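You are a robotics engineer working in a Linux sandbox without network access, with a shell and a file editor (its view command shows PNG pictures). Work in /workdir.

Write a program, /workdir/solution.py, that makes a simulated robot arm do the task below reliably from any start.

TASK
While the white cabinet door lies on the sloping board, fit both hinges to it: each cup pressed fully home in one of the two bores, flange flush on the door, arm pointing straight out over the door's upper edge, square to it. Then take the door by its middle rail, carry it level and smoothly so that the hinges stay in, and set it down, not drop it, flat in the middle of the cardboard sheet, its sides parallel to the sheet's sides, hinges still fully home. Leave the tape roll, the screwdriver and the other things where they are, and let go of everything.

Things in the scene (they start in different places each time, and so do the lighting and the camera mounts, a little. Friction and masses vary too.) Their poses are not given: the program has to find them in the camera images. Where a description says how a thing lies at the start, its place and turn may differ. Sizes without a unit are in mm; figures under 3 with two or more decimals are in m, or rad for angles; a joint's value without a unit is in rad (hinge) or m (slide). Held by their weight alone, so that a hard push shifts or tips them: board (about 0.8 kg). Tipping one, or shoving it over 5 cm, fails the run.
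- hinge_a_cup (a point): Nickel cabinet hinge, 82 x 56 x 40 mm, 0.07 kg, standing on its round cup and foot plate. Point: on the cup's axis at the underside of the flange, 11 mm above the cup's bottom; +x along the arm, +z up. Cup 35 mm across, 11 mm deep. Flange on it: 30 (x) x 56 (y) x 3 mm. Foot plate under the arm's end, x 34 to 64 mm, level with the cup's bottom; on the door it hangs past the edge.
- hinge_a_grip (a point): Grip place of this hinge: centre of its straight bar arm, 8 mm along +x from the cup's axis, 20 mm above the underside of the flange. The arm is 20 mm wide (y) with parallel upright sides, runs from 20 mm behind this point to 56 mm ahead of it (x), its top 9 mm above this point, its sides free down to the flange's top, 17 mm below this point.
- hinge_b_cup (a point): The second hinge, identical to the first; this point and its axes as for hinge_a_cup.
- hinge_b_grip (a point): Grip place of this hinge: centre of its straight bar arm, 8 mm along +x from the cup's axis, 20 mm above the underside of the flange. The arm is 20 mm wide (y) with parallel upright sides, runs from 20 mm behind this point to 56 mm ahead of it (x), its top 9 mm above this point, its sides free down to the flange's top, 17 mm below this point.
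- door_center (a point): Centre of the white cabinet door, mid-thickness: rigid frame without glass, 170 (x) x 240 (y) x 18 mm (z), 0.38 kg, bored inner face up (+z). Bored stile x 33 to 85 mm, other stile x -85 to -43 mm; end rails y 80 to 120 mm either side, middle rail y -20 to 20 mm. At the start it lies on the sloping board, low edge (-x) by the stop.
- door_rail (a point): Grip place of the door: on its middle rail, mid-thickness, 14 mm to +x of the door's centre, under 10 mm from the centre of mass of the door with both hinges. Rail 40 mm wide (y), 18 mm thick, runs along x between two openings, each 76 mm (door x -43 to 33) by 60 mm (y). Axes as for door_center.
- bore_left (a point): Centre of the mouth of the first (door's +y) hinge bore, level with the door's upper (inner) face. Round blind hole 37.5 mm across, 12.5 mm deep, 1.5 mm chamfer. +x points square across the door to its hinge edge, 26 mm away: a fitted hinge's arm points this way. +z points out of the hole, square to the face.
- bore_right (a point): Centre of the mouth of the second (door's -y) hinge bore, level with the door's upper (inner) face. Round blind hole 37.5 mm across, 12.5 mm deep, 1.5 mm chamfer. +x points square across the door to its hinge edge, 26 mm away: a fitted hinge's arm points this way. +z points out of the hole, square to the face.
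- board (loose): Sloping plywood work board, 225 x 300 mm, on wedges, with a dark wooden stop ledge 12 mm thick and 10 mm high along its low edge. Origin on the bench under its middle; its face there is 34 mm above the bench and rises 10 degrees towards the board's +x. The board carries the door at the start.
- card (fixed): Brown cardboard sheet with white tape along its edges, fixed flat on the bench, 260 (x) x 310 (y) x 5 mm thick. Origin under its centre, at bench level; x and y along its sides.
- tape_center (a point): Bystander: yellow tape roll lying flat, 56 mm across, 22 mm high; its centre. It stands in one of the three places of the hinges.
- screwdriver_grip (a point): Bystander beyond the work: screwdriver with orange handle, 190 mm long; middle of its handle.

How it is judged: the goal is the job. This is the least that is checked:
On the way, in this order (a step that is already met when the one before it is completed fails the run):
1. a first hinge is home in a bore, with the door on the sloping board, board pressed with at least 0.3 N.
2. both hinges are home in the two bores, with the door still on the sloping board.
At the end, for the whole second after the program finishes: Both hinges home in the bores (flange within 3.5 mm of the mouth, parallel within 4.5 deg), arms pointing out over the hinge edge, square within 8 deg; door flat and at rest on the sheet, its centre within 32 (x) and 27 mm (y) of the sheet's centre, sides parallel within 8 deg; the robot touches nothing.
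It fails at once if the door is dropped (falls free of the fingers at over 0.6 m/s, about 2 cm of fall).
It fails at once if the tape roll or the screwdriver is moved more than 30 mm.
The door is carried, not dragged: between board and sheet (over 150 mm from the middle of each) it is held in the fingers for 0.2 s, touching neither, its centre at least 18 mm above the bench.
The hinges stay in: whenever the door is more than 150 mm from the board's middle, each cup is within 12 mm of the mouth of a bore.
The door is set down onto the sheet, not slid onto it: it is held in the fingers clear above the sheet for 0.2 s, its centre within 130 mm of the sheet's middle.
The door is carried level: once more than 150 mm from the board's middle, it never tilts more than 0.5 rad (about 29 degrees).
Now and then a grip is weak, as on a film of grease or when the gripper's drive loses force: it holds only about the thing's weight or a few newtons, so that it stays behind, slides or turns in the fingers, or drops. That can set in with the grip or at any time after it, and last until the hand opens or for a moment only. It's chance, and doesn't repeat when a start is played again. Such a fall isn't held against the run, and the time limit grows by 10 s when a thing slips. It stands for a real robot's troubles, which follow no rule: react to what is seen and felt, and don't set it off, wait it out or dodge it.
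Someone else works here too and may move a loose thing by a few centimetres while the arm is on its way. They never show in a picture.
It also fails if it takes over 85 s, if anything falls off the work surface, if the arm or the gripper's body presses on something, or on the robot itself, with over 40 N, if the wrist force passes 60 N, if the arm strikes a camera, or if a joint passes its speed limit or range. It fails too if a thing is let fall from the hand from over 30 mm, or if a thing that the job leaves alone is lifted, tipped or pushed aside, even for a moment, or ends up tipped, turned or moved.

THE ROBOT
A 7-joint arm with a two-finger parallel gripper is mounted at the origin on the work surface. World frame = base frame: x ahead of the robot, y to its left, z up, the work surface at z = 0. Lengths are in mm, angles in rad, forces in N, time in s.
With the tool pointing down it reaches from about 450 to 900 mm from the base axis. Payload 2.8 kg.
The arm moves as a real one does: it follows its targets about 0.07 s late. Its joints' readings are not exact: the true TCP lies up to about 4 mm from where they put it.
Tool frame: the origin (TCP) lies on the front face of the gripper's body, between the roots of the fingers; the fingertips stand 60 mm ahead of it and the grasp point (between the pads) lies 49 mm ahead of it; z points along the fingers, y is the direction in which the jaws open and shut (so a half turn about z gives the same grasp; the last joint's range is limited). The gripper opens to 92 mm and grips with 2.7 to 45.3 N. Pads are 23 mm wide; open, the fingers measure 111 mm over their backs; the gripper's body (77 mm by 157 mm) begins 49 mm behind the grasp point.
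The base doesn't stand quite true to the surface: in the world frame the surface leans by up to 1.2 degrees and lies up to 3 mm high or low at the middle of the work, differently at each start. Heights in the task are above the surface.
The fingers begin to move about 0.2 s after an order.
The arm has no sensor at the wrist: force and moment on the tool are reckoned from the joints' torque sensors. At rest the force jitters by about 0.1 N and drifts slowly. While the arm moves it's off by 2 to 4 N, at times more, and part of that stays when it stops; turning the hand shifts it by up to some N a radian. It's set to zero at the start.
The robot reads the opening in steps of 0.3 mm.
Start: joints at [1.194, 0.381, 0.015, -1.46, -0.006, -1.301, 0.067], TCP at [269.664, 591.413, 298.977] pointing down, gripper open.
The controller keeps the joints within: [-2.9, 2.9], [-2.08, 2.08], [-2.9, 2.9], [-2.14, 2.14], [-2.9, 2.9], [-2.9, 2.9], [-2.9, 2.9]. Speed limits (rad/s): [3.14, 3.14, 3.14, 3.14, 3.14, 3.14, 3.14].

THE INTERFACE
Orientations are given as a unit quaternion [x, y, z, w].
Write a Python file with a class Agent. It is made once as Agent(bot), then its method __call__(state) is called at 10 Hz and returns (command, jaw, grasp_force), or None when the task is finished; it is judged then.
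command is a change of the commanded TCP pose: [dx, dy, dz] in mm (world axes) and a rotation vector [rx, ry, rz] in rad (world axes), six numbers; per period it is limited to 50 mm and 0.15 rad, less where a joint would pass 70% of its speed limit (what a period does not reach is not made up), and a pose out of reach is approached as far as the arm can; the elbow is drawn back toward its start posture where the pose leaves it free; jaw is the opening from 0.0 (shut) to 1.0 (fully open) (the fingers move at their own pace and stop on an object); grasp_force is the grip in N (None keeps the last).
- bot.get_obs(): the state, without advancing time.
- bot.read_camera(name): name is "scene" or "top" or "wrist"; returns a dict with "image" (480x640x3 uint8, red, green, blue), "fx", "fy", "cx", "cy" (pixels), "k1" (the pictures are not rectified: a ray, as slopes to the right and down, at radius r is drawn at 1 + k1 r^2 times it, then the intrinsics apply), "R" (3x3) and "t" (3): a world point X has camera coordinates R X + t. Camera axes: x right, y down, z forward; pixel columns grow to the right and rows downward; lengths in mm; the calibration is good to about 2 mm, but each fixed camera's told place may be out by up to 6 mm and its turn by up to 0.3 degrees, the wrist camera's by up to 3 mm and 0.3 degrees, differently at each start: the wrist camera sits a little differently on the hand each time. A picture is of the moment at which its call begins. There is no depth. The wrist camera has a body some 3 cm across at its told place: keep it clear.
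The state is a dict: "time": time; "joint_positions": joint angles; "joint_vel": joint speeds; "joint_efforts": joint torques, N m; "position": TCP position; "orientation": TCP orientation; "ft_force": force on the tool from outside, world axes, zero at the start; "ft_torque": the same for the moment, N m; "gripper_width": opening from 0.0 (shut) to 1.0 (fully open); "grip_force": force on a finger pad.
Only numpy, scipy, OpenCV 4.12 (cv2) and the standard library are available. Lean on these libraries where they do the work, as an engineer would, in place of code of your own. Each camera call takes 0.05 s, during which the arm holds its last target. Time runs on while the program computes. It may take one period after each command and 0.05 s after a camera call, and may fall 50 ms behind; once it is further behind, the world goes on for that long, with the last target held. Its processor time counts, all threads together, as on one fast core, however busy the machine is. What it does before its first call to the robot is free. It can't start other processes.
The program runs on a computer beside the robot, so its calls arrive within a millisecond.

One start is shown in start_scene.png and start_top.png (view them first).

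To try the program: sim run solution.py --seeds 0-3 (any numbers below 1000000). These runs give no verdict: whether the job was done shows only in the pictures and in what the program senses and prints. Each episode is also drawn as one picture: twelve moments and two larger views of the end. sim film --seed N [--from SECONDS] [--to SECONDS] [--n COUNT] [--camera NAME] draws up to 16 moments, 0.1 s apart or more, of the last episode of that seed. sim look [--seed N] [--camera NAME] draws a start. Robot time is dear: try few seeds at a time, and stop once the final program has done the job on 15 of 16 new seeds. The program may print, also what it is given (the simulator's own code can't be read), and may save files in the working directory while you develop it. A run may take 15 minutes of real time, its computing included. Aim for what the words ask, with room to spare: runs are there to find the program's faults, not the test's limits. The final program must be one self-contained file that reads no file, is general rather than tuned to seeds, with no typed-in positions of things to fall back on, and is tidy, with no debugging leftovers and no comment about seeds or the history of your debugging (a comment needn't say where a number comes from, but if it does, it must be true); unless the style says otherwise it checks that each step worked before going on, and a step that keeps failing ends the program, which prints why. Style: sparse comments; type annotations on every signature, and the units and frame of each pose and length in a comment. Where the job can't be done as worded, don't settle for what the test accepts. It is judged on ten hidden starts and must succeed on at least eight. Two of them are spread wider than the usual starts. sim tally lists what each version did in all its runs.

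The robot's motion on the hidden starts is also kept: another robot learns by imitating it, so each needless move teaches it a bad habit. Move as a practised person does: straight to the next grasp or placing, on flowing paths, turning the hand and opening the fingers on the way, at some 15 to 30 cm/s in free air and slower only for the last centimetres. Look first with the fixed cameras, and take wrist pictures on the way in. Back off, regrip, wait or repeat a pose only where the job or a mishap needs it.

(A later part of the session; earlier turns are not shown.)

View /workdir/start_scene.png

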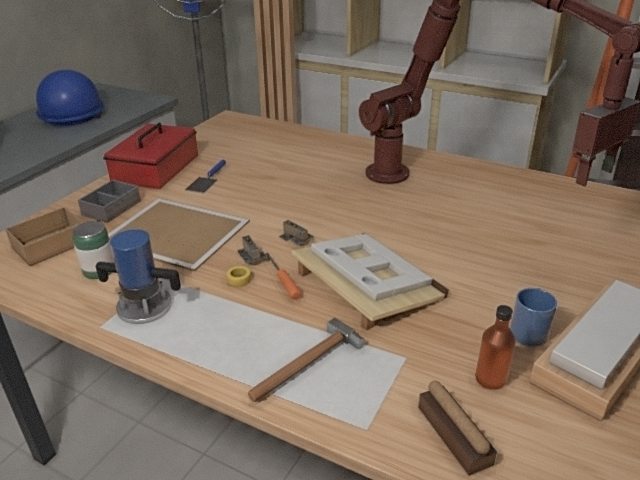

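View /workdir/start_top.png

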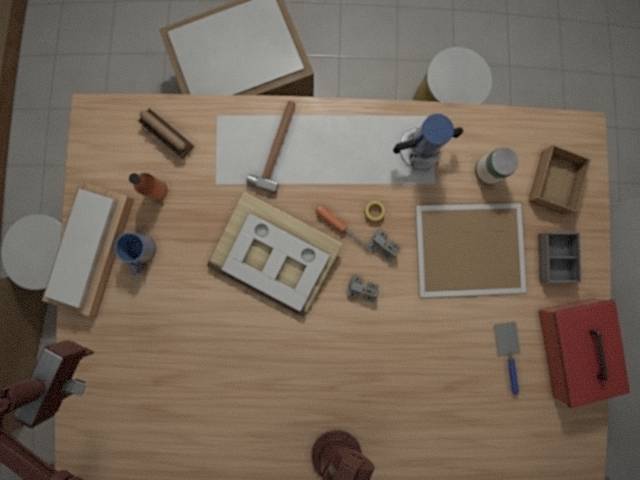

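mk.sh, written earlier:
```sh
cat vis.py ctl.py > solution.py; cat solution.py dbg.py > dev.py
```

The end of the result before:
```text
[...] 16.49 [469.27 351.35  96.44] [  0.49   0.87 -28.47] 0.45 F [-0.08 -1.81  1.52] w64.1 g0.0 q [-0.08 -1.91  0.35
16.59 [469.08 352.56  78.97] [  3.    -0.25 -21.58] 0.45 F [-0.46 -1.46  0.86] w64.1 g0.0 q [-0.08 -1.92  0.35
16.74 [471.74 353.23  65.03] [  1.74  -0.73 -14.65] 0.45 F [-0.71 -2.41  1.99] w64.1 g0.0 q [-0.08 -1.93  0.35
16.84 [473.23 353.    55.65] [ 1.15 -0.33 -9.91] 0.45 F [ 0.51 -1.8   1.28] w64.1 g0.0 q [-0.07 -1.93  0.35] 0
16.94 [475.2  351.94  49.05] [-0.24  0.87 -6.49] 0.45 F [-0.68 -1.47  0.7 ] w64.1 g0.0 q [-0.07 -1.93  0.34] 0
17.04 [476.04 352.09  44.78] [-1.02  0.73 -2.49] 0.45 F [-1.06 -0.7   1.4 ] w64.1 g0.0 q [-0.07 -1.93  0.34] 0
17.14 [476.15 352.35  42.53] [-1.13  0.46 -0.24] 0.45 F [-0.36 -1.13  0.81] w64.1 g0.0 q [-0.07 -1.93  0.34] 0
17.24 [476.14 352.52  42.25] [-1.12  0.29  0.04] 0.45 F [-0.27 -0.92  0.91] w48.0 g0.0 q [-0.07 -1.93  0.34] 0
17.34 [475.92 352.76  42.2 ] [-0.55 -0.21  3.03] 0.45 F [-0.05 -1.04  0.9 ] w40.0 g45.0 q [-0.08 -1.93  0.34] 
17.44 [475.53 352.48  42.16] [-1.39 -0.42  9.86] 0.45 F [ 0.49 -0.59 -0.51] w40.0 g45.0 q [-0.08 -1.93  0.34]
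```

```bash
cd /workdir && md5sum solution.py; sim run solution.py --seeds 220-225 2>&1 | grep -v drawn | tee f3.txt; sim tally | tail -1
```

```text
7ef740aa9489910d0a2ccb2fea7d917a  solution.py
seed 220: ran (27.46 s, 0.56 s of it while the program computed)
  peaks (forces smoothed over 0.04 s; joint_speed as a share of its limit): {'wrist_N': 20.74, 'joint_speed': 0.69}
  printed:
    Mishap at 11.9 s: the fingers met something.
    Done: both hinges are home and the door lies on the sheet.
seed 221: ran (26.02 s, 0.53 s of it while the program computed)
  peaks (forces smoothed over 0.04 s; joint_speed as a share of its limit): {'wrist_N': 9.98, 'joint_speed': 0.63}; upsets: ['hinge_a was moved 17 mm at 2.7 s']
  printed:
    Done: both hinges are home and the door lies on the sheet.
seed 222: ran (24.07 s, 0.57 s of it while the program computed)
  peaks (forces smoothed over 0.04 s; joint_speed as a share of its limit): {'wrist_N': 14.25, 'joint_speed': 0.46}; upsets: ['hinge_a was moved 31 mm at 9.3 s']
  printed:
    Done: both hinges are home and the door lies on the sheet.
seed 223: ran (24.54 s, 0.49 s of it while the program computed)
  peaks (forces smoothed over 0.04 s; joint_speed as a share of its limit): {'wrist_N': 7.44, 'joint_speed': 0.57}; upsets: ['hinge_a was moved 23 mm at 2.7 s']
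  printed:
    Done: both hinges are home and the door lies on the sheet.
seed 224: ran (24.88 s, 0.53 s of it while the program computed)
  peaks (forces smoothed over 0.04 s; joint_speed as a share of its limit): {'wrist_N': 12.35, 'joint_speed': 0.3}
  printed:
    Done: both hinges are home and the door lies on the sheet.
seed 225: ran (24.58 s, 0.43 s of it while the program computed)
  peaks (forces smoothed over 0.04 s; joint_speed as a share of its limit): {'wrist_N': 11.95, 'joint_speed': 0.39}; upsets: ['hinge_a was moved 20 mm at 2.6 s']
  printed:
    Done: both hinges are home and the door lies on the sheet.
6 run
version 20, solution.py as it stands: 6 runs, on seeds 220-225; peak wrist force 21 N, highest fall 1 mm, largest shift of a thing to be left alone 0 mm
```

```bash
cd /workdir && sim film --seed 220 --from 10.5 --to 13.5 --n 16 --camera wrist
```

```text
picture: /workdir/pics/part_1_220.png
```

View /workdir/pics/part_1_220.png

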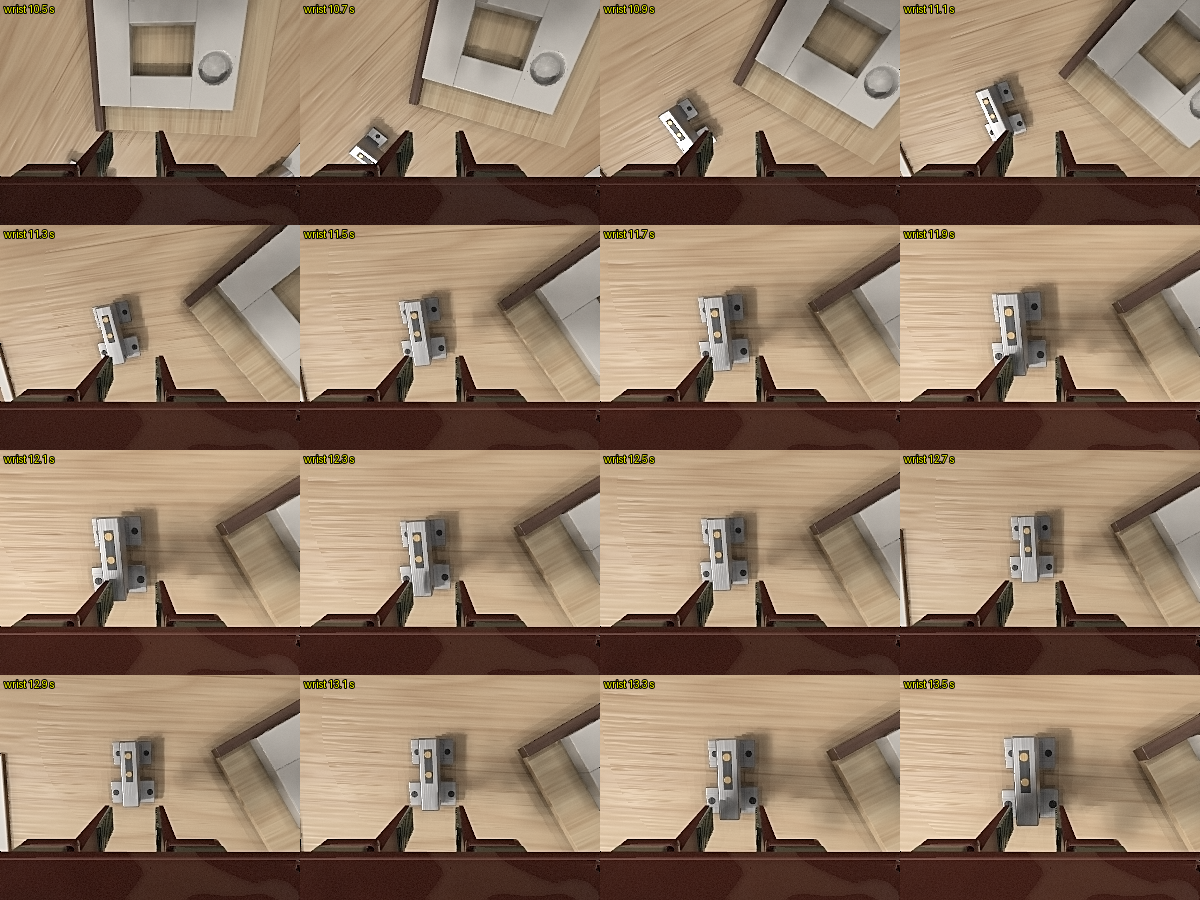

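```bash
cd /workdir && sim run dev.py --seeds 220 | tee f.txt; t=$(grep -o "tag [0-9_]*" f.txt | cut -c5-); grep -v "held\|door" d/r_$t.txt | cut -c1-100 | head -30; python3 k.py $t 9.4 12.6; python3 show.py $t log 10.6 12.2
```

```text
seed 220: ran (27.57 s, 0.57 s of it while the program computed)
  peaks (forces smoothed over 0.04 s; joint_speed as a share of its limit): {'wrist_N': 20.74, 'joint_speed': 0.69}
  printed:
    Mishap at 11.9 s: the fingers met something.
    Done: both hinges are home and the door lies on the sheet.
    tag 865_5611 maxcpu 0.132 door [ 0.3  1.1 -2.2][ 0.4  0.  -0. ] toperr [-2. -5.] [-4. -5.] [-5. -5.]
    hinges [-1.2 -0.1 -0.4][0.2 0.2 0. ] [-1.1 -0.2 -0.4][-0.   0.2  0.5] seats [-0.2 -0.3 -0.4] [-0.4 -0.2  0.4]
seed 220 drawn, picture: /workdir/pics/film_76_220.png
1 run
  0.59 pick_hinge
  2.19  pic 2 hinge False [571.4  68.   11. ] [  0.     0.   172.86] 0.0 0
  2.74  pic 3 hinge True [567.76  62.61   8.78] [  0.39  -0.29 172.07] 0.95 168
  2.99  pic 4 hinge True [567.86  62.67   8.26] [  0.62  -0.24 171.98] 0.96 243
  3.24  pic 5 hinge True [568.    62.78   8.33] [  0.74  -0.17 171.94] 0.93 230
  3.99 insert_hinge
  8.74 pick_hinge
 10.94  pic 15 hinge True [486.75  -5.13   7.74] [   0.5    -0.4  -176.48] 0.97 171
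 11.19  pic 16 hinge True [486.86  -5.48   6.9 ] [   0.52   -0.32 -176.81] 0.96 206
 11.44  pic 17 hinge True [487.    -5.48   6.76] [   0.58   -0.3  -176.84] 0.95 221
 11.69  pic 18 hinge True [487.14  -5.41   6.71] [   0.67   -0.26 -176.89] 0.93 223
 11.94 MISHAP in pick_hinge the fingers met something
 11.94 let_go
 12.34 pick_hinge
 12.64  pic 19 hinge True [490.76  -7.38   6.61] [   0.79   -0.25 -176.45] 0.95 243
 12.87  pic 20 hinge True [490.71  -7.39   6.66] [   0.8    -0.22 -176.46] 0.97 248
 13.12  pic 21 hinge True [490.78  -7.32   6.73] [   0.84   -0.22 -176.46] 0.93 245
 13.87 insert_hinge
 19.57  pic 34 hinge True [430.01 361.51  58.46] [ 6.84 -9.41 33.45] 0.96 207
 19.57  pic 34 hinge True [506.96 244.32  58.26] [ 6.78 -9.56 33.8 ] 0.94 231
 19.82  pic 35 hinge True [430.03 361.34  58.67] [ 6.88 -9.42 33.52] 0.91 197
 19.82  pic 35 hinge True [507.05 244.24  57.97] [ 6.75 -9.61 33.8 ] 0.93 215
 26.12  pic 39 hinge True [ 630.7  -277.65   15.24] [ 1.23 -0.58 -5.4 ] 0.87 209
 26.12  pic 39 hinge True [ 617.47 -417.12   12.5 ] [ 1.05 -0.63 -4.97] 0.89 219
9.44 cmd [  2.8 -16.3   0.9] add [0. 0. 0.] err [  0.6 -12.3  -0.6] qd [-0.37 -0.15  0.11 -0.12 -0.02 -0.11 -1.41] 0.00
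9.54 cmd [  2.9 -16.3   0.4] add [0. 0. 0.] err [  0.6 -12.2  -0.9] qd [-0.39 -0.13  0.11 -0.11 -0.   -0.11 -1.55] 0.00
9.64 cmd [  2.9 -16.3   0.1] add [0. 0. 0.] err [  0.6 -12.1  -1.2] qd [-0.39 -0.11  0.09 -0.09 -0.   -0.11 -1.58] 0.00
9.74 cmd [  2.9 -16.3  -0.1] add [0. 0. 0.] err [  0.5 -12.   -1.4] qd [-0.38 -0.09  0.08 -0.08  0.   -0.1  -1.59] 0.00
9.84 cmd [  3.  -16.3  -0.1] add [0. 0. 0.] err [  0.3 -11.8  -1.6] qd [-0.37 -0.07  0.06 -0.07  0.01 -0.1  -1.61] 0.00
9.94 cmd [  3.  -16.3  -0.1] add [0. 0. 0.] err [  0.3 -11.8  -1.6] qd [-0.37 -0.06  0.05 -0.06  0.02 -0.1  -1.6 ] 0.00
10.04 cmd [  3.  -16.3  -0.1] add [0. 0. 0.] err [  0.2 -11.7  -1.6] qd [-0.37 -0.05  0.04 -0.04  0.01 -0.11 -1.61] 0.00
10.14 cmd [  3.  -16.3  -0.1] add [0. 0. 0.] err [  0.2 -11.7  -1.6] qd [-0.36 -0.04  0.03 -0.03  0.01 -0.1  -1.61] 0.00
10.24 cmd [  3.  -16.3  -0.1] add [0. 0. 0.] err [  0.2 -11.7  -1.6] qd [-0.36 -0.02  0.03 -0.02  0.01 -0.1  -1.61] 0.00
10.34 cmd [  3.  -16.3  -0.1] add [0. 0. 0.] err [  0.1 -11.6  -1.6] qd [-0.36 -0.01  0.03 -0.01  0.   -0.1  -1.61] 0.00
10.44 cmd [  3.  -16.3  -0.1] add [0. 0. 0.] err [  0.1 -11.6  -1.6] qd [-0.36 -0.    0.02 -0.    0.   -0.1  -1.61] 0.00
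10.54 cmd [  3.  -16.3  -0.1] add [0. 0. 0.] err [  0.6 -11.5  -1.4] qd [-0.36  0.    0.02  0.    0.   -0.1  -1.61] 0.00
10.64 cmd [  3.  -16.2  -0.6] add [0. 0. 0.] err [  1.5 -11.4  -1.3] qd [-0.36 -0.    0.02  0.   -0.01 -0.1  -1.6 ] 0.00
10.74 cmd [  2.9 -16.2  -1.5] add [0. 0. 0.] err [  2.1 -11.2  -1.6] qd [-0.36  0.03  0.02  0.03 -0.02 -0.09 -1.6 ] 0.00
10.84 cmd [  2.9 -16.   -2.8] add [0. 0. 0.] err [  2.1 -11.2  -2.3] qd [-0.36  0.06  0.02  0.04 -0.02 -0.08 -1.6 ] 0.00
10.94 cmd [  0.1 -18.6  -6.3] add [0. 0. 0.] err [  2.  -11.2  -3.1] qd [-0.37  0.08  0.03  0.03 -0.02 -0.05 -1.6 ] 0.05
11.09 cmd [  1.4 -16.2  -7.7] add [0. 0. 0.] err [ -1.1 -10.9  -6.1] qd [-0.21  0.07  0.03 -0.02  0.    0.12 -1.6 ] 0.00
11.19 cmd [  1.8 -13.8 -11. ] add [0. 0. 0.] err [ -0.8 -14.9  -6.8] qd [-1.87 -0.15  1.77 -0.31 -0.42  0.05 -0.73] 0.02
11.34 cmd [  1.3  -9.5 -14.2] add [0. 0. 0.] err [  0.5 -15.4 -10.5] qd [-1.84 -0.11  1.98 -0.31 -0.37  0.09 -0.1 ] 0.00
11.44 cmd [  0.7  -4.1 -16.4] add [0. 0. 0.] err [ -0.4 -21.9 -14.9] qd [-2.08  0.02  2.12 -0.39 -0.52  0.33 -0.09] 0.02
11.59 cmd [  0.   -0.3 -13.9] add [0. 0. 0.] err [ -2.5 -13.3 -17.6] qd [ 0.02  0.32  0.05 -0.02 -0.28  0.26  0.28] 0.00
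11.69 cmd [ 0.1 -1.1 -9.5] add [ 0. -1.  0.] err [ -6.1 -14.9 -16.7] qd [ 0.2   0.32 -0.16 -0.   -0.19  0.26  0.  ] 0.02
11.84 cmd [-1.5 -4.4 -6.5] add [-1.6 -5.4 -0. ] err [ -7.9 -17.5 -12.8] qd [ 0.03  0.19  0.03 -0.02 -0.12  0.16 -0.01] 0.00
11.94 cmd [-0. -0.  4.] add [-1.6 -5.4 -0. ] err [-10.5 -18.  -11.4] qd [-0.14  0.11  0.16  0.14 -0.15 -0.18  0.1 ] 0.00
12.04 cmd [-0.  -0.1  9.7] add [-1.6 -5.4 -0. ] err [-13.9 -16.4  -7.3] qd [-0.14 -0.    0.15  0.    0.08 -0.04  0.01] 0.00
12.14 cmd [-0.  -0.1  9.7] add [-1.6 -5.4 -0. ] err [-13.2 -15.5   0.2] qd [-0.31 -0.14  0.27 -0.02  0.03 -0.19 -0.04] 0.00
12.24 cmd [-0. -0.  4.] add [-1.6 -5.4 -0. ] err [-11.3 -12.9   1.6] qd [-0.4  -0.18  0.42 -0.    0.04 -0.2   0.  ] 0.00
12.34 cmd [-3.1 -3.5  4.4] add [-4.6 -8.8 -0.2] err [-11.6 -12.8  -1.6] qd [-0.21 -0.1   0.24 -0.    0.03 -0.09 -0.  ] 0.00
12.44 cmd [-3.1 -4.2 11. ] add [ -7.7 -12.8  -0.5] err [-11.6 -15.   -2. ] qd [-0.43 -0.08  0.53 -0.01 -0.06 -0.11 -0.  ] 0.00
12.54 cmd [-3.8 -3.8  9.5] add [-11.4 -16.5  -1. ] err [-14.  -13.7   2.3] qd [-0.77 -0.17  0.79 -0.   -0.08 -0.24 -0.  ] 0.00
10.64 [464.93 117.64 125.82] [  3.66 -28.14  -1.95] 2.54 F [3.03 1.43 0.5 ] w38.1 g0.0 q [-0.19 -2.03 -2.06] 0.000
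10.74 [466.88 100.91 125.49] [  4.24 -27.87  -3.18] 2.67 F [4.54 2.74 0.45] w38.1 g0.0 q [-0.19 -2.03 -2.22] 0.000
10.84 [469.44  84.45 124.61] [  4.19 -27.71  -5.1 ] 2.79 F [3.86 2.58 0.48] w38.1 g0.0 q [-0.18 -2.03 -2.38] 0.000
10.94 [472.04  68.11 122.64] [  1.43 -30.07  -9.4 ] 2.93 F [2.57 2.75 0.38] w38.1 g0.0 q [-0.18 -2.02 -2.54] 0.049
11.09 [474.96  48.98 119.32] [ -0.39 -27.31 -13.77] 3.05 F [3.16 2.69 1.46] w38.1 g0.0 q [-0.18 -2.02 -2.71] 0.001
11.19 [475.75  36.76 112.35] [  0.33 -28.99 -17.81] 3.13 F [5.12 3.24 0.25] w38.1 g0.0 q [-0.08 -2.04 -2.83] 0.016
11.34 [475.88  23.4  105.04] [  1.39 -25.2  -24.68] 3.18 F [4.4  3.72 1.41] w38.1 g0.0 q [ 0.13 -2.07 -2.87] 0.000
11.44 [477.99  20.49  95.3 ] [ -0.14 -26.36 -31.35] 3.2 F [3.02 3.92 1.16] w38.1 g0.0 q [ 0.34 -2.11 -2.89] 0.016
11.59 [480.53   7.48  81.6 ] [ -2.63 -13.63 -31.52] 3.2 F [2.83 1.91 1.22] w38.1 g0.0 q [ 0.47 -2.13 -2.9 ] 0.000
11.69 [484.02   8.82  66.75] [ -6.02 -14.96 -26.19] 3.2 F [2.17 4.   1.21] w38.1 g0.0 q [ 0.46 -2.13 -2.9 ] 0.016
11.84 [485.74  11.29  53.4 ] [ -7.7  -17.43 -19.32] 3.2 F [1.56 3.89 1.92] w38.1 g0.0 q [ 0.45 -2.13 -2.9 ] 0.000
11.94 [488.24  11.67  45.47] [-10.22 -17.85  -7.35] 3.2 F [-2.76  4.91 25.21] w38.1 g13.6 q [ 0.46 -2.13 -2.9 ] 0.001
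12.04 [491.75   9.81  45.43] [-13.78 -16.1    2.44] 3.2 F [-0.17  3.91 16.86] w38.1 g8.2 q [ 0.47 -2.13 -2.89] 0.000
12.14 [490.98   8.99  47.65] [-13.05 -15.39   9.97] 3.2 F [3.47 4.46 0.12] w38.1 g0.0 q [ 0.5  -2.13 -2.9 ] 0.000
```

```bash
cd /workdir && cat > ed13.py <<'EOF'
exec(open('ed.py').read().split("edit('vis.py'")[0])
edit('ctl.py', [
("TURN_RATE = 1.35  # rad/s\n", "TURN_RATE = 1.35  # rad/s\nMAX_TURN = 2.95  # rad, of the hand either way from its middle yaw\n"),
('''def to_vector(frame''', '''def middle_yaw(frame: Array) -> float:
    """The hand's world yaw (rad) with the last joint at mid-range, at the place of a pose (mm, world)."""
    return float(np.arctan2(frame[1, 3], frame[0, 3])) + 0.07


def to_vector(frame'''),
("        near = np.arctan2(frame[1, 3], frame[0, 3]) + 0.07\n", "        near = middle_yaw(frame)\n"),
('''def tool_pose(''', '''def within_turn(frame: Array, like: Array) -> Array:
    """The hand pose (mm, world); if the last joint cannot turn so far, stopped short on the side of like."""
    vector, middle = to_vector(frame), middle_yaw(frame)
    if abs(vector[5] - middle) > MAX_TURN:
        vector[5] = middle + np.copysign(MAX_TURN, to_vector(like)[5] - middle)
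    return to_pose(vector)


def tool_pose('''),
("""        scene, arm = self.scene, self.arm

        def look() -> bool:
            door_shows""", """        scene, arm = self.scene, self.arm
        planned = scene.hinges[index].pose @ HINGE_GRIP  # mm, world frame

        def goal() -> Array:  # hand pose, mm, world frame
            return within_turn(scene.hinges[index].pose @ HINGE_GRIP, planned)

        def look() -> bool:
            door_shows"""),
("self.grasp(lambda: scene.hinges[index].pose @ HINGE_GRIP, route", "self.grasp(goal, route"),
("        hinge = scene.hinges[index].pose  # mm, world frame\n", "        hinge = goal() @ inv(HINGE_GRIP)  # mm, world frame: the pads have turned it square to the hand\n"),
])
EOF
python3 ed13.py; sh mk.sh; awk 'length>120{print FILENAME": "FNR": "length}' solution.py;  sim run dev.py --seeds 220 | tee f.txt; t=$(grep -o "tag [0-9_]*" f.txt | cut -c5-); grep -v "door" d/r_$t.txt | cut -c1-100 | head -32; python3 k.py $t 10.6 12.6; python3 show.py $t log 11.2 12.8
```

```text
seed 220: ran (26.12 s, 0.32 s of it while the program computed)
  peaks (forces smoothed over 0.04 s; joint_speed as a share of its limit): {'wrist_N': 7.09, 'joint_speed': 0.56}
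  printed:
    Done: both hinges are home and the door lies on the sheet.
    tag 865_5611 maxcpu 0.047 door [-0.3 -0.2 -2.2][ 0.4 -0.1  0.1] toperr [-2. -5.] [-4. -5.] [-5. -5.]
    hinges [-1.1  0.1 -0.4][0.1 0.2 0.2] [-1.1 -0.3 -0.5][-0.1  0.2  0.4] seats [-0.2 -0.3 -0.4] [-0.2 -0.6  0.1]
seed 220 drawn, picture: /workdir/pics/film_77_220.png
1 run
  0.42 pick_hinge
  2.02  pic 2 hinge False [571.4  68.   11. ] [  0.     0.   172.86] 0.0 0
  2.57  pic 3 hinge True [567.77  62.59   8.74] [  0.38  -0.3  172.08] 0.95 168
  2.82  pic 4 hinge True [567.87  62.65   8.21] [  0.61  -0.22 171.98] 0.97 243
  3.07  pic 5 hinge True [568.01  62.76   8.28] [  0.71  -0.16 171.93] 0.94 231
  3.82 insert_hinge
  4.12  pic 6 heldH True [ -9.19  -0.12 -19.92] [-0.01  0.12 -0.04] 0.89 186
  4.67  pic 7 heldH True [ -9.18  -0.14 -19.91] [-0.03  0.09 -0.04] 0.9 186
  5.22  pic 8 heldH True [ -9.22  -0.09 -19.82] [-0.05  0.03 -0.04] 0.89 185
  5.77  pic 9 heldH True [ -9.28  -0.02 -19.8 ] [-0.05  0.1  -0.05] 0.91 184
  6.12  pic 10 heldH True [ -9.37  -0.01 -19.81] [-0.05  0.22 -0.07] 0.86 184
  6.37  pic 11 heldH True [ -9.44   0.   -19.92] [-0.03  0.25 -0.09] 0.86 186
  6.62  pic 12 heldH True [ -9.48   0.01 -20.  ] [ 0.    0.24 -0.12] 0.86 186
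  6.87  pic 13 heldH True [ -9.49   0.03 -20.01] [ 0.03  0.24 -0.13] 0.87 186
  8.22  pic 14 heldH True [ -9.51   0.02 -20.06] [ 0.07  0.27 -0.15] 0.93 185
  8.57 pick_hinge
 10.57  pic 15 hinge True [486.79  -5.13   8.  ] [   0.16   -0.28 -176.57] 0.96 136
 10.82  pic 16 hinge True [486.87  -5.65   6.74] [   0.43   -0.26 -176.8 ] 0.97 190
 11.07  pic 17 hinge True [486.92  -5.49   6.67] [   0.6    -0.25 -176.9 ] 0.95 224
 11.32  pic 18 hinge True [487.07  -5.35   6.64] [   0.76   -0.21 -176.92] 0.9 238
 12.07 insert_hinge
 12.37  pic 19 heldH True [ -7.35  -0.05 -19.89] [ 0.02 -0.06 -0.14] 0.87 193
 12.92  pic 20 heldH True [ -7.32  -0.09 -19.81] [-0.06 -0.07 -0.14] 0.86 192
 13.47  pic 21 heldH True [ -7.33  -0.07 -19.89] [-0.06 -0.13 -0.11] 0.92 191
 14.02  pic 22 heldH True [ -7.38  -0.03 -19.9 ] [-0.03 -0.16 -0.09] 0.88 193
 14.47  pic 23 heldH True [ -7.44  -0.04 -19.71] [-0.01 -0.07 -0.07] 0.88 193
 14.72  pic 24 heldH True [ -7.54  -0.03 -19.66] [-0.    0.07 -0.07] 0.85 194
 14.97  pic 25 heldH True [ -7.57  -0.04 -19.65] [ 0.01  0.13 -0.09] 0.88 193
 15.22  pic 26 heldH True [ -7.56  -0.03 -19.65] [ 0.01  0.1  -0.1 ] 0.88 193
 16.47  pic 27 heldH True [ -7.56  -0.04 -19.66] [-0.01  0.12 -0.14] 0.87 193
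 17.77  pic 31 hinge True [429.99 361.45  58.51] [ 6.79 -9.34 33.51] 0.95 207
 17.77  pic 31 hinge True [507.27 244.13  57.98] [ 6.69 -9.44 33.63] 0.93 231
10.72 cmd [  1.8 -18.   -6.8] add [0. 0. 0.] err [ -0.4 -11.4  -5.2] qd [-0.2   0.08  0.02 -0.01 -0.08  0.06 -1.39] 0.00
10.82 cmd [  2.1 -16.2 -10.5] add [0. 0. 0.] err [ -0.8 -13.1  -7.4] qd [-0.41  0.13  0.02 -0.02 -0.01  0.06 -1.48] 0.01
10.97 cmd [  1.7 -12.1 -14.2] add [0. 0. 0.] err [-1.1 -8.8 -9.7] qd [-0.21  0.19  0.05 -0.01  0.06  0.17 -1.2 ] 0.00
11.07 cmd [  0.9  -5.9 -17.3] add [0. 0. 0.] err [ -1.4 -10.2 -11.4] qd [-1.7  -0.    1.58 -0.3  -0.48  0.24 -0.5 ] 0.01
11.22 cmd [  0.1  -0.7 -15. ] add [0. 0. 0.] err [ -1.9  -0.9 -12.7] qd [-1.29  0.05  1.41 -0.3  -0.46  0.34  0.37] 0.00
11.32 cmd [  0.1  -0.  -10.3] add [0. 0. 0.] err [ -2.9  -0.  -12.5] qd [-0.26  0.22  0.22 -0.13 -0.11  0.34 -0.  ] 0.01
11.47 cmd [ 0. -0. -7.] add [0. 0. 0.] err [-1.7 -0.1 -8.4] qd [ 0.05  0.17 -0.   -0.05 -0.02  0.23  0.  ] 0.00
11.57 cmd [ 0.  -0.  -4.8] add [0. 0. 0.] err [-1.7 -1.6 -6. ] qd [ 0.02  0.15 -0.02 -0.04 -0.01  0.15  0.  ] 0.00
11.67 cmd [ 0.  -0.  -3.3] add [0. 0. 0.] err [-1.  -1.6 -3.8] qd [ 0.02  0.1  -0.04 -0.03 -0.01  0.12  0.  ] 0.00
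11.77 cmd [ 0.  -0.  -0.5] add [0. 0. 0.] err [-0.9 -1.1 -2.4] qd [ 0.02  0.07 -0.03 -0.02 -0.    0.08  0.  ] 0.00
11.87 cmd [0. 0. 0.] add [0. 0. 0.] err [-0.7 -0.7 -0.5] qd [ 0.    0.02 -0.01 -0.   -0.    0.02  0.  ] 0.00
11.97 cmd [0. 0. 0.] add [0. 0. 0.] err [-0.9 -0.5 -0.1] qd [ 0.    0.    0.01 -0.01 -0.06  0.08  0.23] 0.00
12.07 cmd [-0.  -0.1  4.5] add [-1.  -0.5 -0.1] err [-1.  -0.5 -0.1] qd [-0.  0. -0.  0. -0. -0. -0.] 0.00
12.17 cmd [-0.1 -0.2 11.5] add [-1.  -0.5 -0.1] err [0.1 0.2 4.1] qd [-0.03 -0.05  0.02  0.01 -0.01 -0.08 -0.  ] 0.00
12.27 cmd [ 0.4 -0.2 17. ] add [-0.5 -0.5 -0.1] err [2.3 0.3 9.7] qd [-0.11 -0.2   0.12  0.01 -0.   -0.29 -0.  ] 0.00
12.37 cmd [ 0.6  0.2 12.9] add [ 0.1 -0.5 -0.1] err [ 3.3  0.3 13.2] qd [-0.19 -0.3   0.21  0.08 -0.   -0.35  0.  ] 0.01
12.52 cmd [ 0.1  3.2 11.5] add [ 0.1 -0.5 -0.1] err [0.5 0.3 9.2] qd [-0.02 -0.19  0.01  0.08  0.06 -0.3   0.01] 0.00
11.22 [480.18  -4.73  80.17] [ -2.32  -1.44 -27.73] 3.01 F [4.56 1.17 2.04] w38.1 g0.0 q [ 0.07 -2.07 -2.89] 0.000
11.32 [481.23  -6.23  64.9 ] [ -3.29   0.1  -22.73] 3.01 F [3.07 3.66 2.09] w38.1 g0.0 q [ 0.15 -2.1  -2.9 ] 0.013
11.47 [479.89  -6.14  50.59] [ -1.9    0.04 -15.43] 3.01 F [3.41 3.33 0.97] w38.1 g0.0 q [ 0.15 -2.11 -2.9 ] 0.002
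11.57 [479.89  -4.54  41.14] [ -1.89  -1.56 -10.77] 3.01 F [3.36 2.72 1.37] w38.1 g0.0 q [ 0.15 -2.11 -2.9 ] 0.000
11.67 [479.08  -4.47  34.15] [-1.08 -1.62 -7.03] 3.01 F [3.16 3.62 0.95] w38.1 g0.0 q [ 0.15 -2.11 -2.9 ] 0.000
11.77 [478.96  -5.    29.53] [-0.96 -1.09 -2.93] 3.01 F [3.71 2.76 1.63] w38.1 g0.0 q [ 0.15 -2.12 -2.9 ] 0.001
11.87 [478.76  -5.39  27.12] [-0.75 -0.71 -0.51] 3.01 F [3.49 4.16 0.49] w38.1 g0.0 q [ 0.15 -2.12 -2.9 ] 0.001
11.97 [479.01  -5.63  26.71] [-1.   -0.47 -0.11] 3.01 F [3.29 4.77 0.2 ] w22.0 g2.8 q [ 0.14 -2.12 -2.9 ] 0.000
12.07 [479.19  -5.61  26.74] [-0.03 -0.06  4.54] 3.01 F [2.76 3.61 0.88] w20.1 g22.0 q [ 0.14 -2.12 -2.89] 0.004
12.17 [479.07  -5.88  27.16] [ 0.01  0.05 15.59] 3.01 F [ 3.7   3.56 -1.15] w20.1 g22.0 q [ 0.14 -2.12 -2.89] 0.000
12.27 [476.51  -6.16  33.05] [ 2.47  0.11 26.72] 3.01 F [ 3.54  3.51 -1.67] w20.1 g22.0 q [ 0.15 -2.12 -2.9 ] 0.000
12.37 [475.2   -6.41  46.56] [ 3.74  0.61 26.16] 3.0 F [ 3.27  3.02 -1.83] w20.1 g22.0 q [ 0.17 -2.11 -2.9 ] 0.008
12.52 [478.38  -6.17  63.48] [ 0.81  3.6  20.72] 2.96 F [ 4.32  1.78 -2.13] w20.1 g22.0 q [ 0.18 -2.1  -2.9 ] 0.001
12.62 [478.02  -5.38  75.83] [ 1.79  9.49 18.23] 2.89 F [ 3.43  2.56 -0.26] w20.1 g22.0 q [ 0.18 -2.09 -2.88] 0.000
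12.72 [479.29  -1.9   87.28] [ 1.37 15.15 14.45] 2.8 F [ 3.53  2.48 -0.19] w20.1 g22.0 q [ 0.18 -2.08 -2.83] 0.000
```

```bash
cd /workdir && sed -i 's/^MAX_TURN = 2.95/MAX_TURN = 2.87/' ctl.py && sh mk.sh && md5sum solution.py && sim run solution.py --seeds 230-235 2>&1 | grep -v drawn | tee g1.txt; sim tally | tail -1
```

```text
cc15e40928d9a12d011ff471d0cf5d06  solution.py
seed 230: ran (24.76 s, 0.51 s of it while the program computed)
  peaks (forces smoothed over 0.04 s; joint_speed as a share of its limit): {'wrist_N': 8.4, 'joint_speed': 0.8}
  printed:
    Done: both hinges are home and the door lies on the sheet.
seed 231: ran (25.27 s, 0.53 s of it while the program computed)
  peaks (forces smoothed over 0.04 s; joint_speed as a share of its limit): {'wrist_N': 11.67, 'joint_speed': 0.58}; upsets: ['hinge_a was moved 26 mm at 3.1 s']
  printed:
    Done: both hinges are home and the door lies on the sheet.
seed 232: ran (24.91 s, 0.66 s of it while the program computed)
  peaks (forces smoothed over 0.04 s; joint_speed as a share of its limit): {'wrist_N': 6.63, 'joint_speed': 0.56}
  printed:
    Done: both hinges are home and the door lies on the sheet.
seed 233: ran (25.89 s, 0.49 s of it while the program computed)
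  peaks (forces smoothed over 0.04 s; joint_speed as a share of its limit): {'wrist_N': 7.77, 'joint_speed': 0.55}
  printed:
    Done: both hinges are home and the door lies on the sheet.
seed 234: ran (26.08 s, 0.48 s of it while the program computed)
  peaks (forces smoothed over 0.04 s; joint_speed as a share of its limit): {'wrist_N': 11.91, 'joint_speed': 0.74}; upsets: ['hinge_a was moved 15 mm at 3.0 s']
  printed:
    Done: both hinges are home and the door lies on the sheet.
seed 235: ran (27.33 s, 0.28 s of it while the program computed)
  peaks (forces smoothed over 0.04 s; joint_speed as a share of its limit): {'wrist_N': 8.12, 'joint_speed': 0.49}; upsets: ['hinge_a was moved 34 mm at 2.7 s']
  printed:
    Done: both hinges are home and the door lies on the sheet.
6 run
version 22, solution.py as it stands: 6 runs, on seeds 230-235; peak wrist force 12 N, highest fall 1 mm, largest shift of a thing to be left alone 0 mm
```

```bash
cd /workdir && sim run solution.py --seeds 236-240 2>&1 | grep -v drawn | tee g2.txt; sim run solution.py --seeds 241-245 2>&1 | grep -v drawn | tee g3.txt; sim tally | tail -1
```

```text
seed 236: ran (24.78 s, 0.48 s of it while the program computed)
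  peaks (forces smoothed over 0.04 s; joint_speed as a share of its limit): {'wrist_N': 10.84, 'joint_speed': 0.41}
  printed:
    Done: both hinges are home and the door lies on the sheet.
seed 237: ran (24.89 s, 0.59 s of it while the program computed)
  peaks (forces smoothed over 0.04 s; joint_speed as a share of its limit): {'wrist_N': 10.32, 'joint_speed': 0.54}; upsets: ['hinge_a was moved 26 mm at 2.8 s']
  printed:
    Done: both hinges are home and the door lies on the sheet.
seed 238: ran (27.66 s, 0.56 s of it while the program computed)
  peaks (forces smoothed over 0.04 s; joint_speed as a share of its limit): {'wrist_N': 15.49, 'joint_speed': 0.31}
  printed:
    Done: both hinges are home and the door lies on the sheet.
seed 239: ran (25.32 s, 0.38 s of it while the program computed)
  peaks (forces smoothed over 0.04 s; joint_speed as a share of its limit): {'wrist_N': 7.32, 'joint_speed': 0.33}; upsets: ['hinge_a was moved 24 mm at 2.2 s']
  printed:
    Done: both hinges are home and the door lies on the sheet.
seed 240: ran (25.0 s, 0.5 s of it while the program computed)
  peaks (forces smoothed over 0.04 s; joint_speed as a share of its limit): {'wrist_N': 11.57, 'joint_speed': 0.57}
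  printed:
    Done: both hinges are home and the door lies on the sheet.
5 run
seed 241: ran (26.12 s, 0.33 s of it while the program computed)
  peaks (forces smoothed over 0.04 s; joint_speed as a share of its limit): {'wrist_N': 7.48, 'joint_speed': 0.32}
  printed:
    Done: both hinges are home and the door lies on the sheet.
seed 242: ran (22.63 s, 0.63 s of it while the program computed)
  peaks (forces smoothed over 0.04 s; joint_speed as a share of its limit): {'wrist_N': 11.63, 'joint_speed': 0.35}; upsets: ['hinge_a was moved 24 mm at 2.9 s']
  printed:
    Done: both hinges are home and the door lies on the sheet.
seed 243: ran (25.07 s, 0.38 s of it while the program computed)
  peaks (forces smoothed over 0.04 s; joint_speed as a share of its limit): {'wrist_N': 9.54, 'joint_speed': 0.29}
  printed:
    Done: both hinges are home and the door lies on the sheet.
seed 244: ran (24.4 s, 0.75 s of it while the program computed)
  peaks (forces smoothed over 0.04 s; joint_speed as a share of its limit): {'wrist_N': 9.38, 'joint_speed': 0.65}
  printed:
    Done: both hinges are home and the door lies on the sheet.
seed 245: ran (27.77 s, 0.52 s of it while the program computed)
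  peaks (forces smoothed over 0.04 s; joint_speed as a share of its limit): {'wrist_N': 11.79, 'joint_speed': 0.48}; upsets: ['hinge_a was moved 32 mm at 2.5 s']
  printed:
    Mishap at 17.9 s: the door slips in the fingers.
    Done: both hinges are home and the door lies on the sheet.
5 run
version 22, solution.py as it stands: 16 runs, on seeds 230-245; peak wrist force 16 N, highest fall 1 mm, largest shift of a thing to be left alone 0 mm
```

```bash
cd /workdir && python3 - <<'EOF'
import cv2, glob, numpy as np, os
W=[];T=[]
for s in range(230,246):
    im=cv2.imread(max(glob.glob(f'pics/film_*_{s}.png'),key=os.path.getmtime))
    w=cv2.resize(im[675:1040,:600],(480,292),interpolation=cv2.INTER_AREA);cv2.putText(w,str(s),(400,280),0,.8,(0,255,0),2);W.append(w)
    t=cv2.resize(im[790:1000,740:1120],(480,265),interpolation=cv2.INTER_CUBIC);cv2.putText(t,str(s),(5,255),0,.8,(0,0,255),2);T.append(t)
g=lambda L:np.vstack([np.hstack(L[i:i+4]) for i in range(0,16,4)])
cv2.imwrite('v.png',g(W));cv2.imwrite('v1.png',g(T))
EOF
sim film --seed 245 --from 17 --to 26 --n 16 --camera wrist
```

View /workdir/v.png

View /workdir/v1.png

```text
picture: /workdir/pics/part_2_245.png
```

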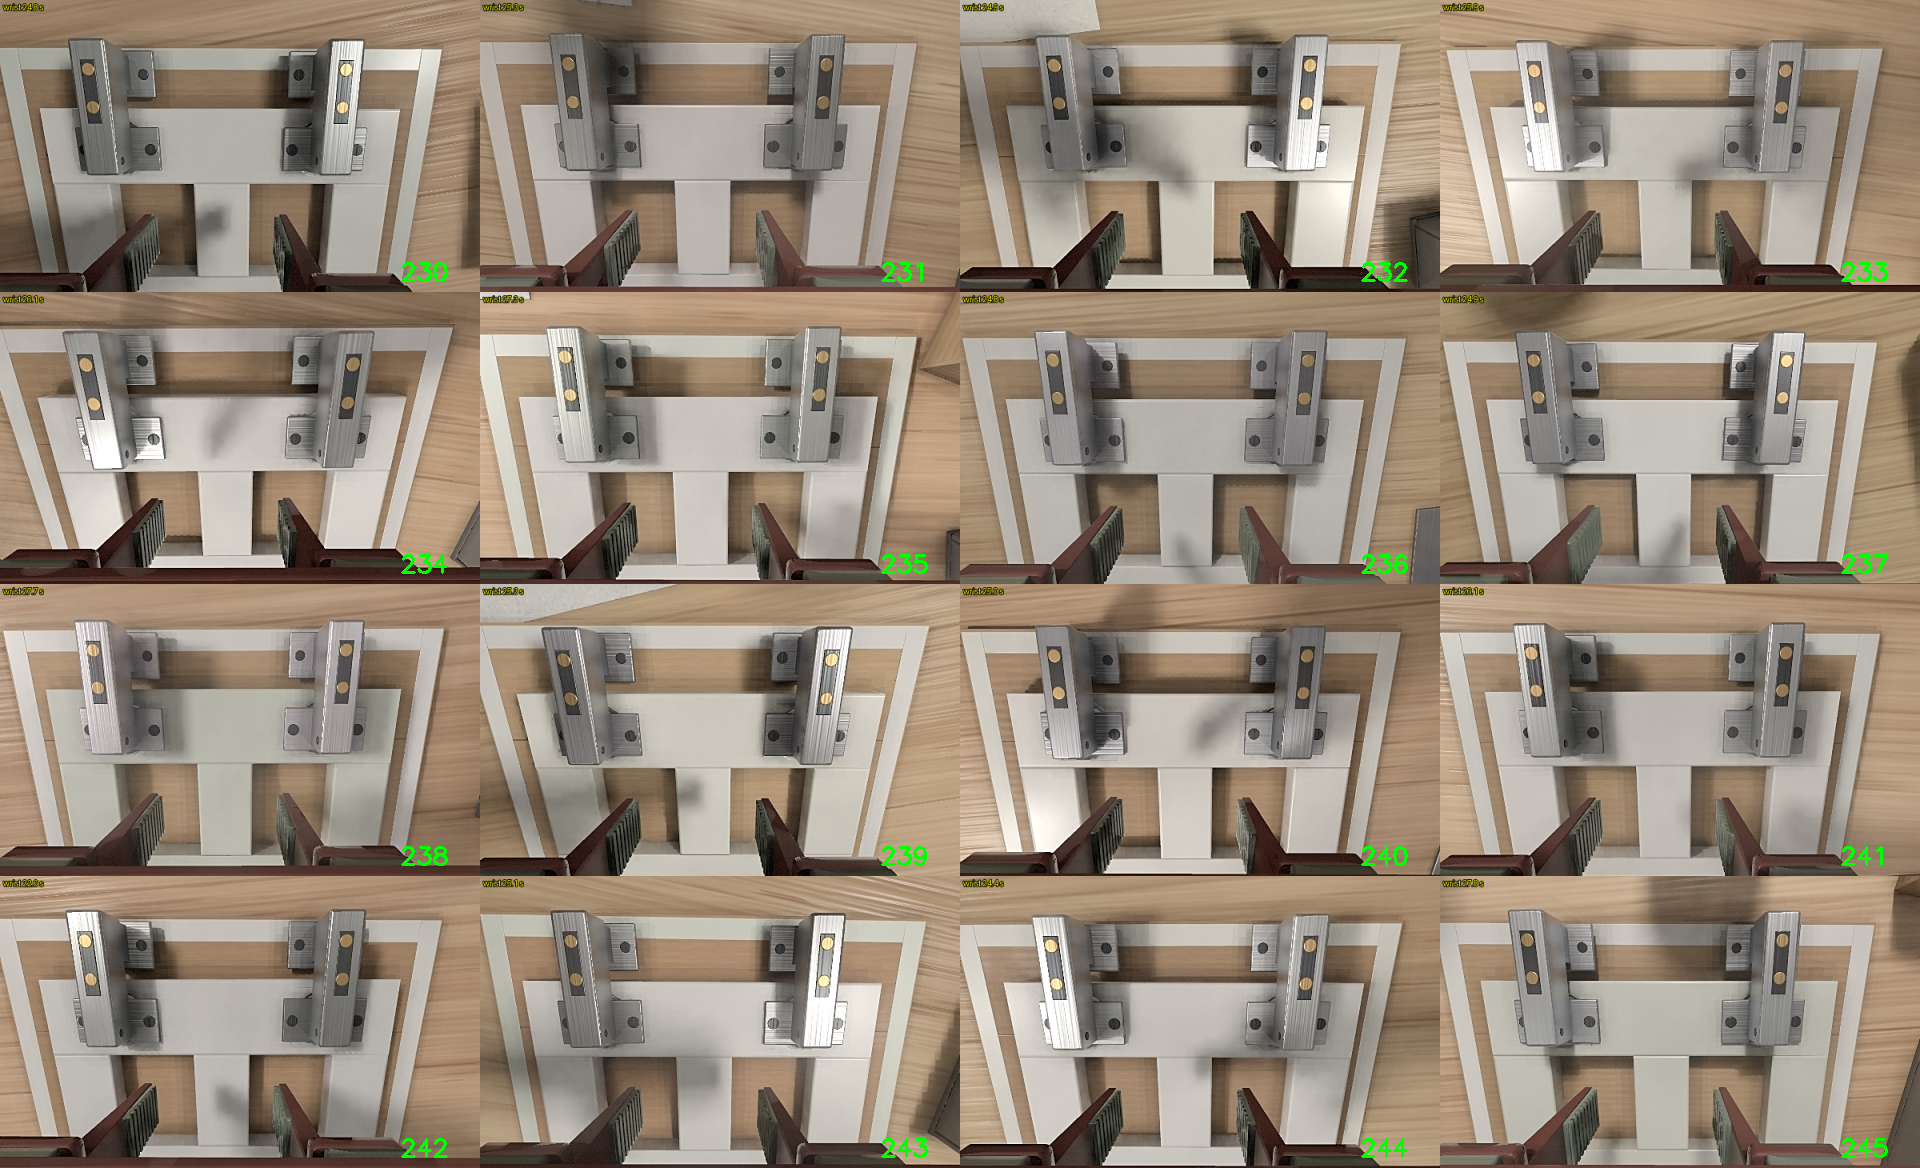

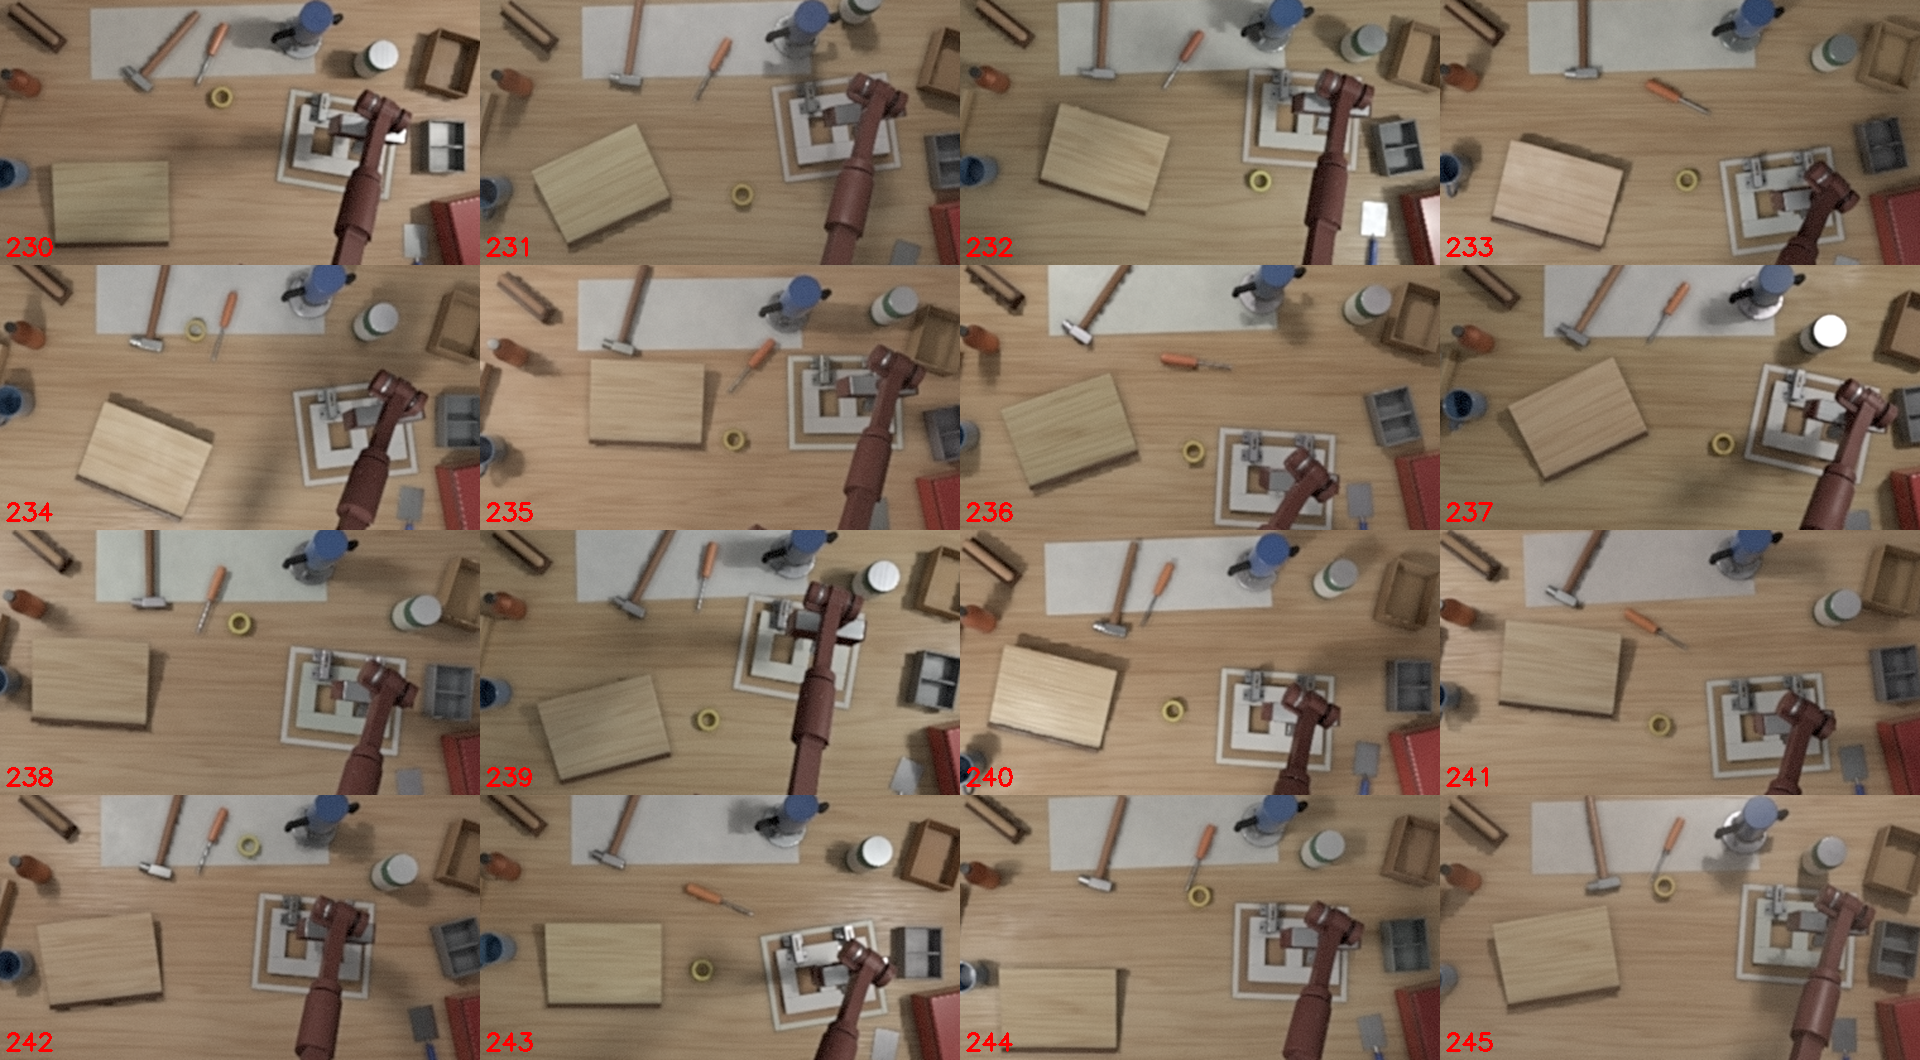

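View /workdir/pics/part_2_245.png

```bash
cd /workdir && md5sum solution.py; grep -n -i "seed\|debug\|open(\|pickle\|print" solution.py; sim tally | tail -14
```

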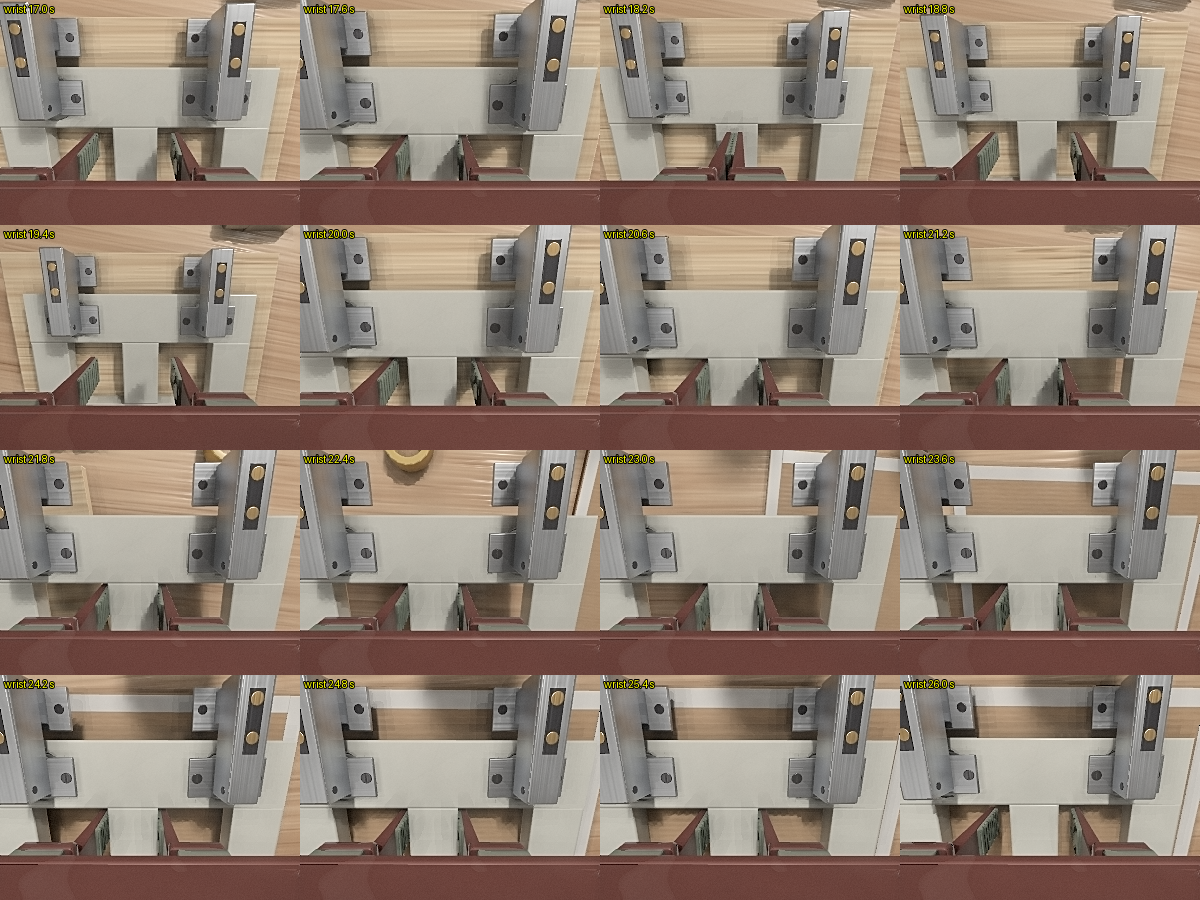

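```text
cc15e40928d9a12d011ff471d0cf5d06  solution.py
989:            print(f"Giving up: {reason}.")
999:                print("Done: both hinges are home and the door lies on the sheet.")
1010:                print(f"Mishap at {self.arm.time:.1f} s: {reason}.")
1102:                print(f"At {arm.time:.1f} s the cup is not home.")
versions 1-10: 44 runs
version 11, dev.py: 3 runs, on seeds 5,102,127; peak wrist force 9 N, highest fall 1 mm, largest shift of a thing to be left alone 2 mm
version 12, dev.py: 2 runs, on seeds 8,127; peak wrist force 18 N, highest fall 1 mm, largest shift of a thing to be left alone 0 mm
version 13, solution.py: 6 runs, on seeds 200-205; peak wrist force 18 N, highest fall 1 mm, largest shift of a thing to be left alone 0 mm
version 14, dev.py: 2 runs, on seeds 200,205; peak wrist force 29 N, highest fall 1 mm, largest shift of a thing to be left alone 0 mm
version 15, dev.py: 2 runs, on seeds 200,205; peak wrist force 10 N, highest fall 1 mm, largest shift of a thing to be left alone 0 mm
version 16, solution.py: 6 runs, on seeds 210-215; peak wrist force 19 N, highest fall 1 mm, largest shift of a thing to be left alone 0 mm
version 17, dev.py: 1 runs, on seeds 214; peak wrist force 17 N, highest fall 0 mm, largest shift of a thing to be left alone 0 mm
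version 18, dev.py: 2 runs, on seeds 210,214; peak wrist force 20 N, highest fall 1 mm, largest shift of a thing to be left alone 0 mm
version 19, dev.py: 2 runs, on seeds 210,220; peak wrist force 21 N, highest fall 1 mm, largest shift of a thing to be left alone 0 mm
version 20, solution.py: 6 runs, on seeds 220-225; peak wrist force 21 N, highest fall 1 mm, largest shift of a thing to be left alone 0 mm
version 21, dev.py: 1 runs, on seeds 220; peak wrist force 7 N, highest fall 1 mm, largest shift of a thing to be left alone 0 mm
version 22, solution.py as it stands: 16 runs, on seeds 230-245; peak wrist force 16 N, highest fall 1 mm, largest shift of a thing to be left alone 0 mm
```

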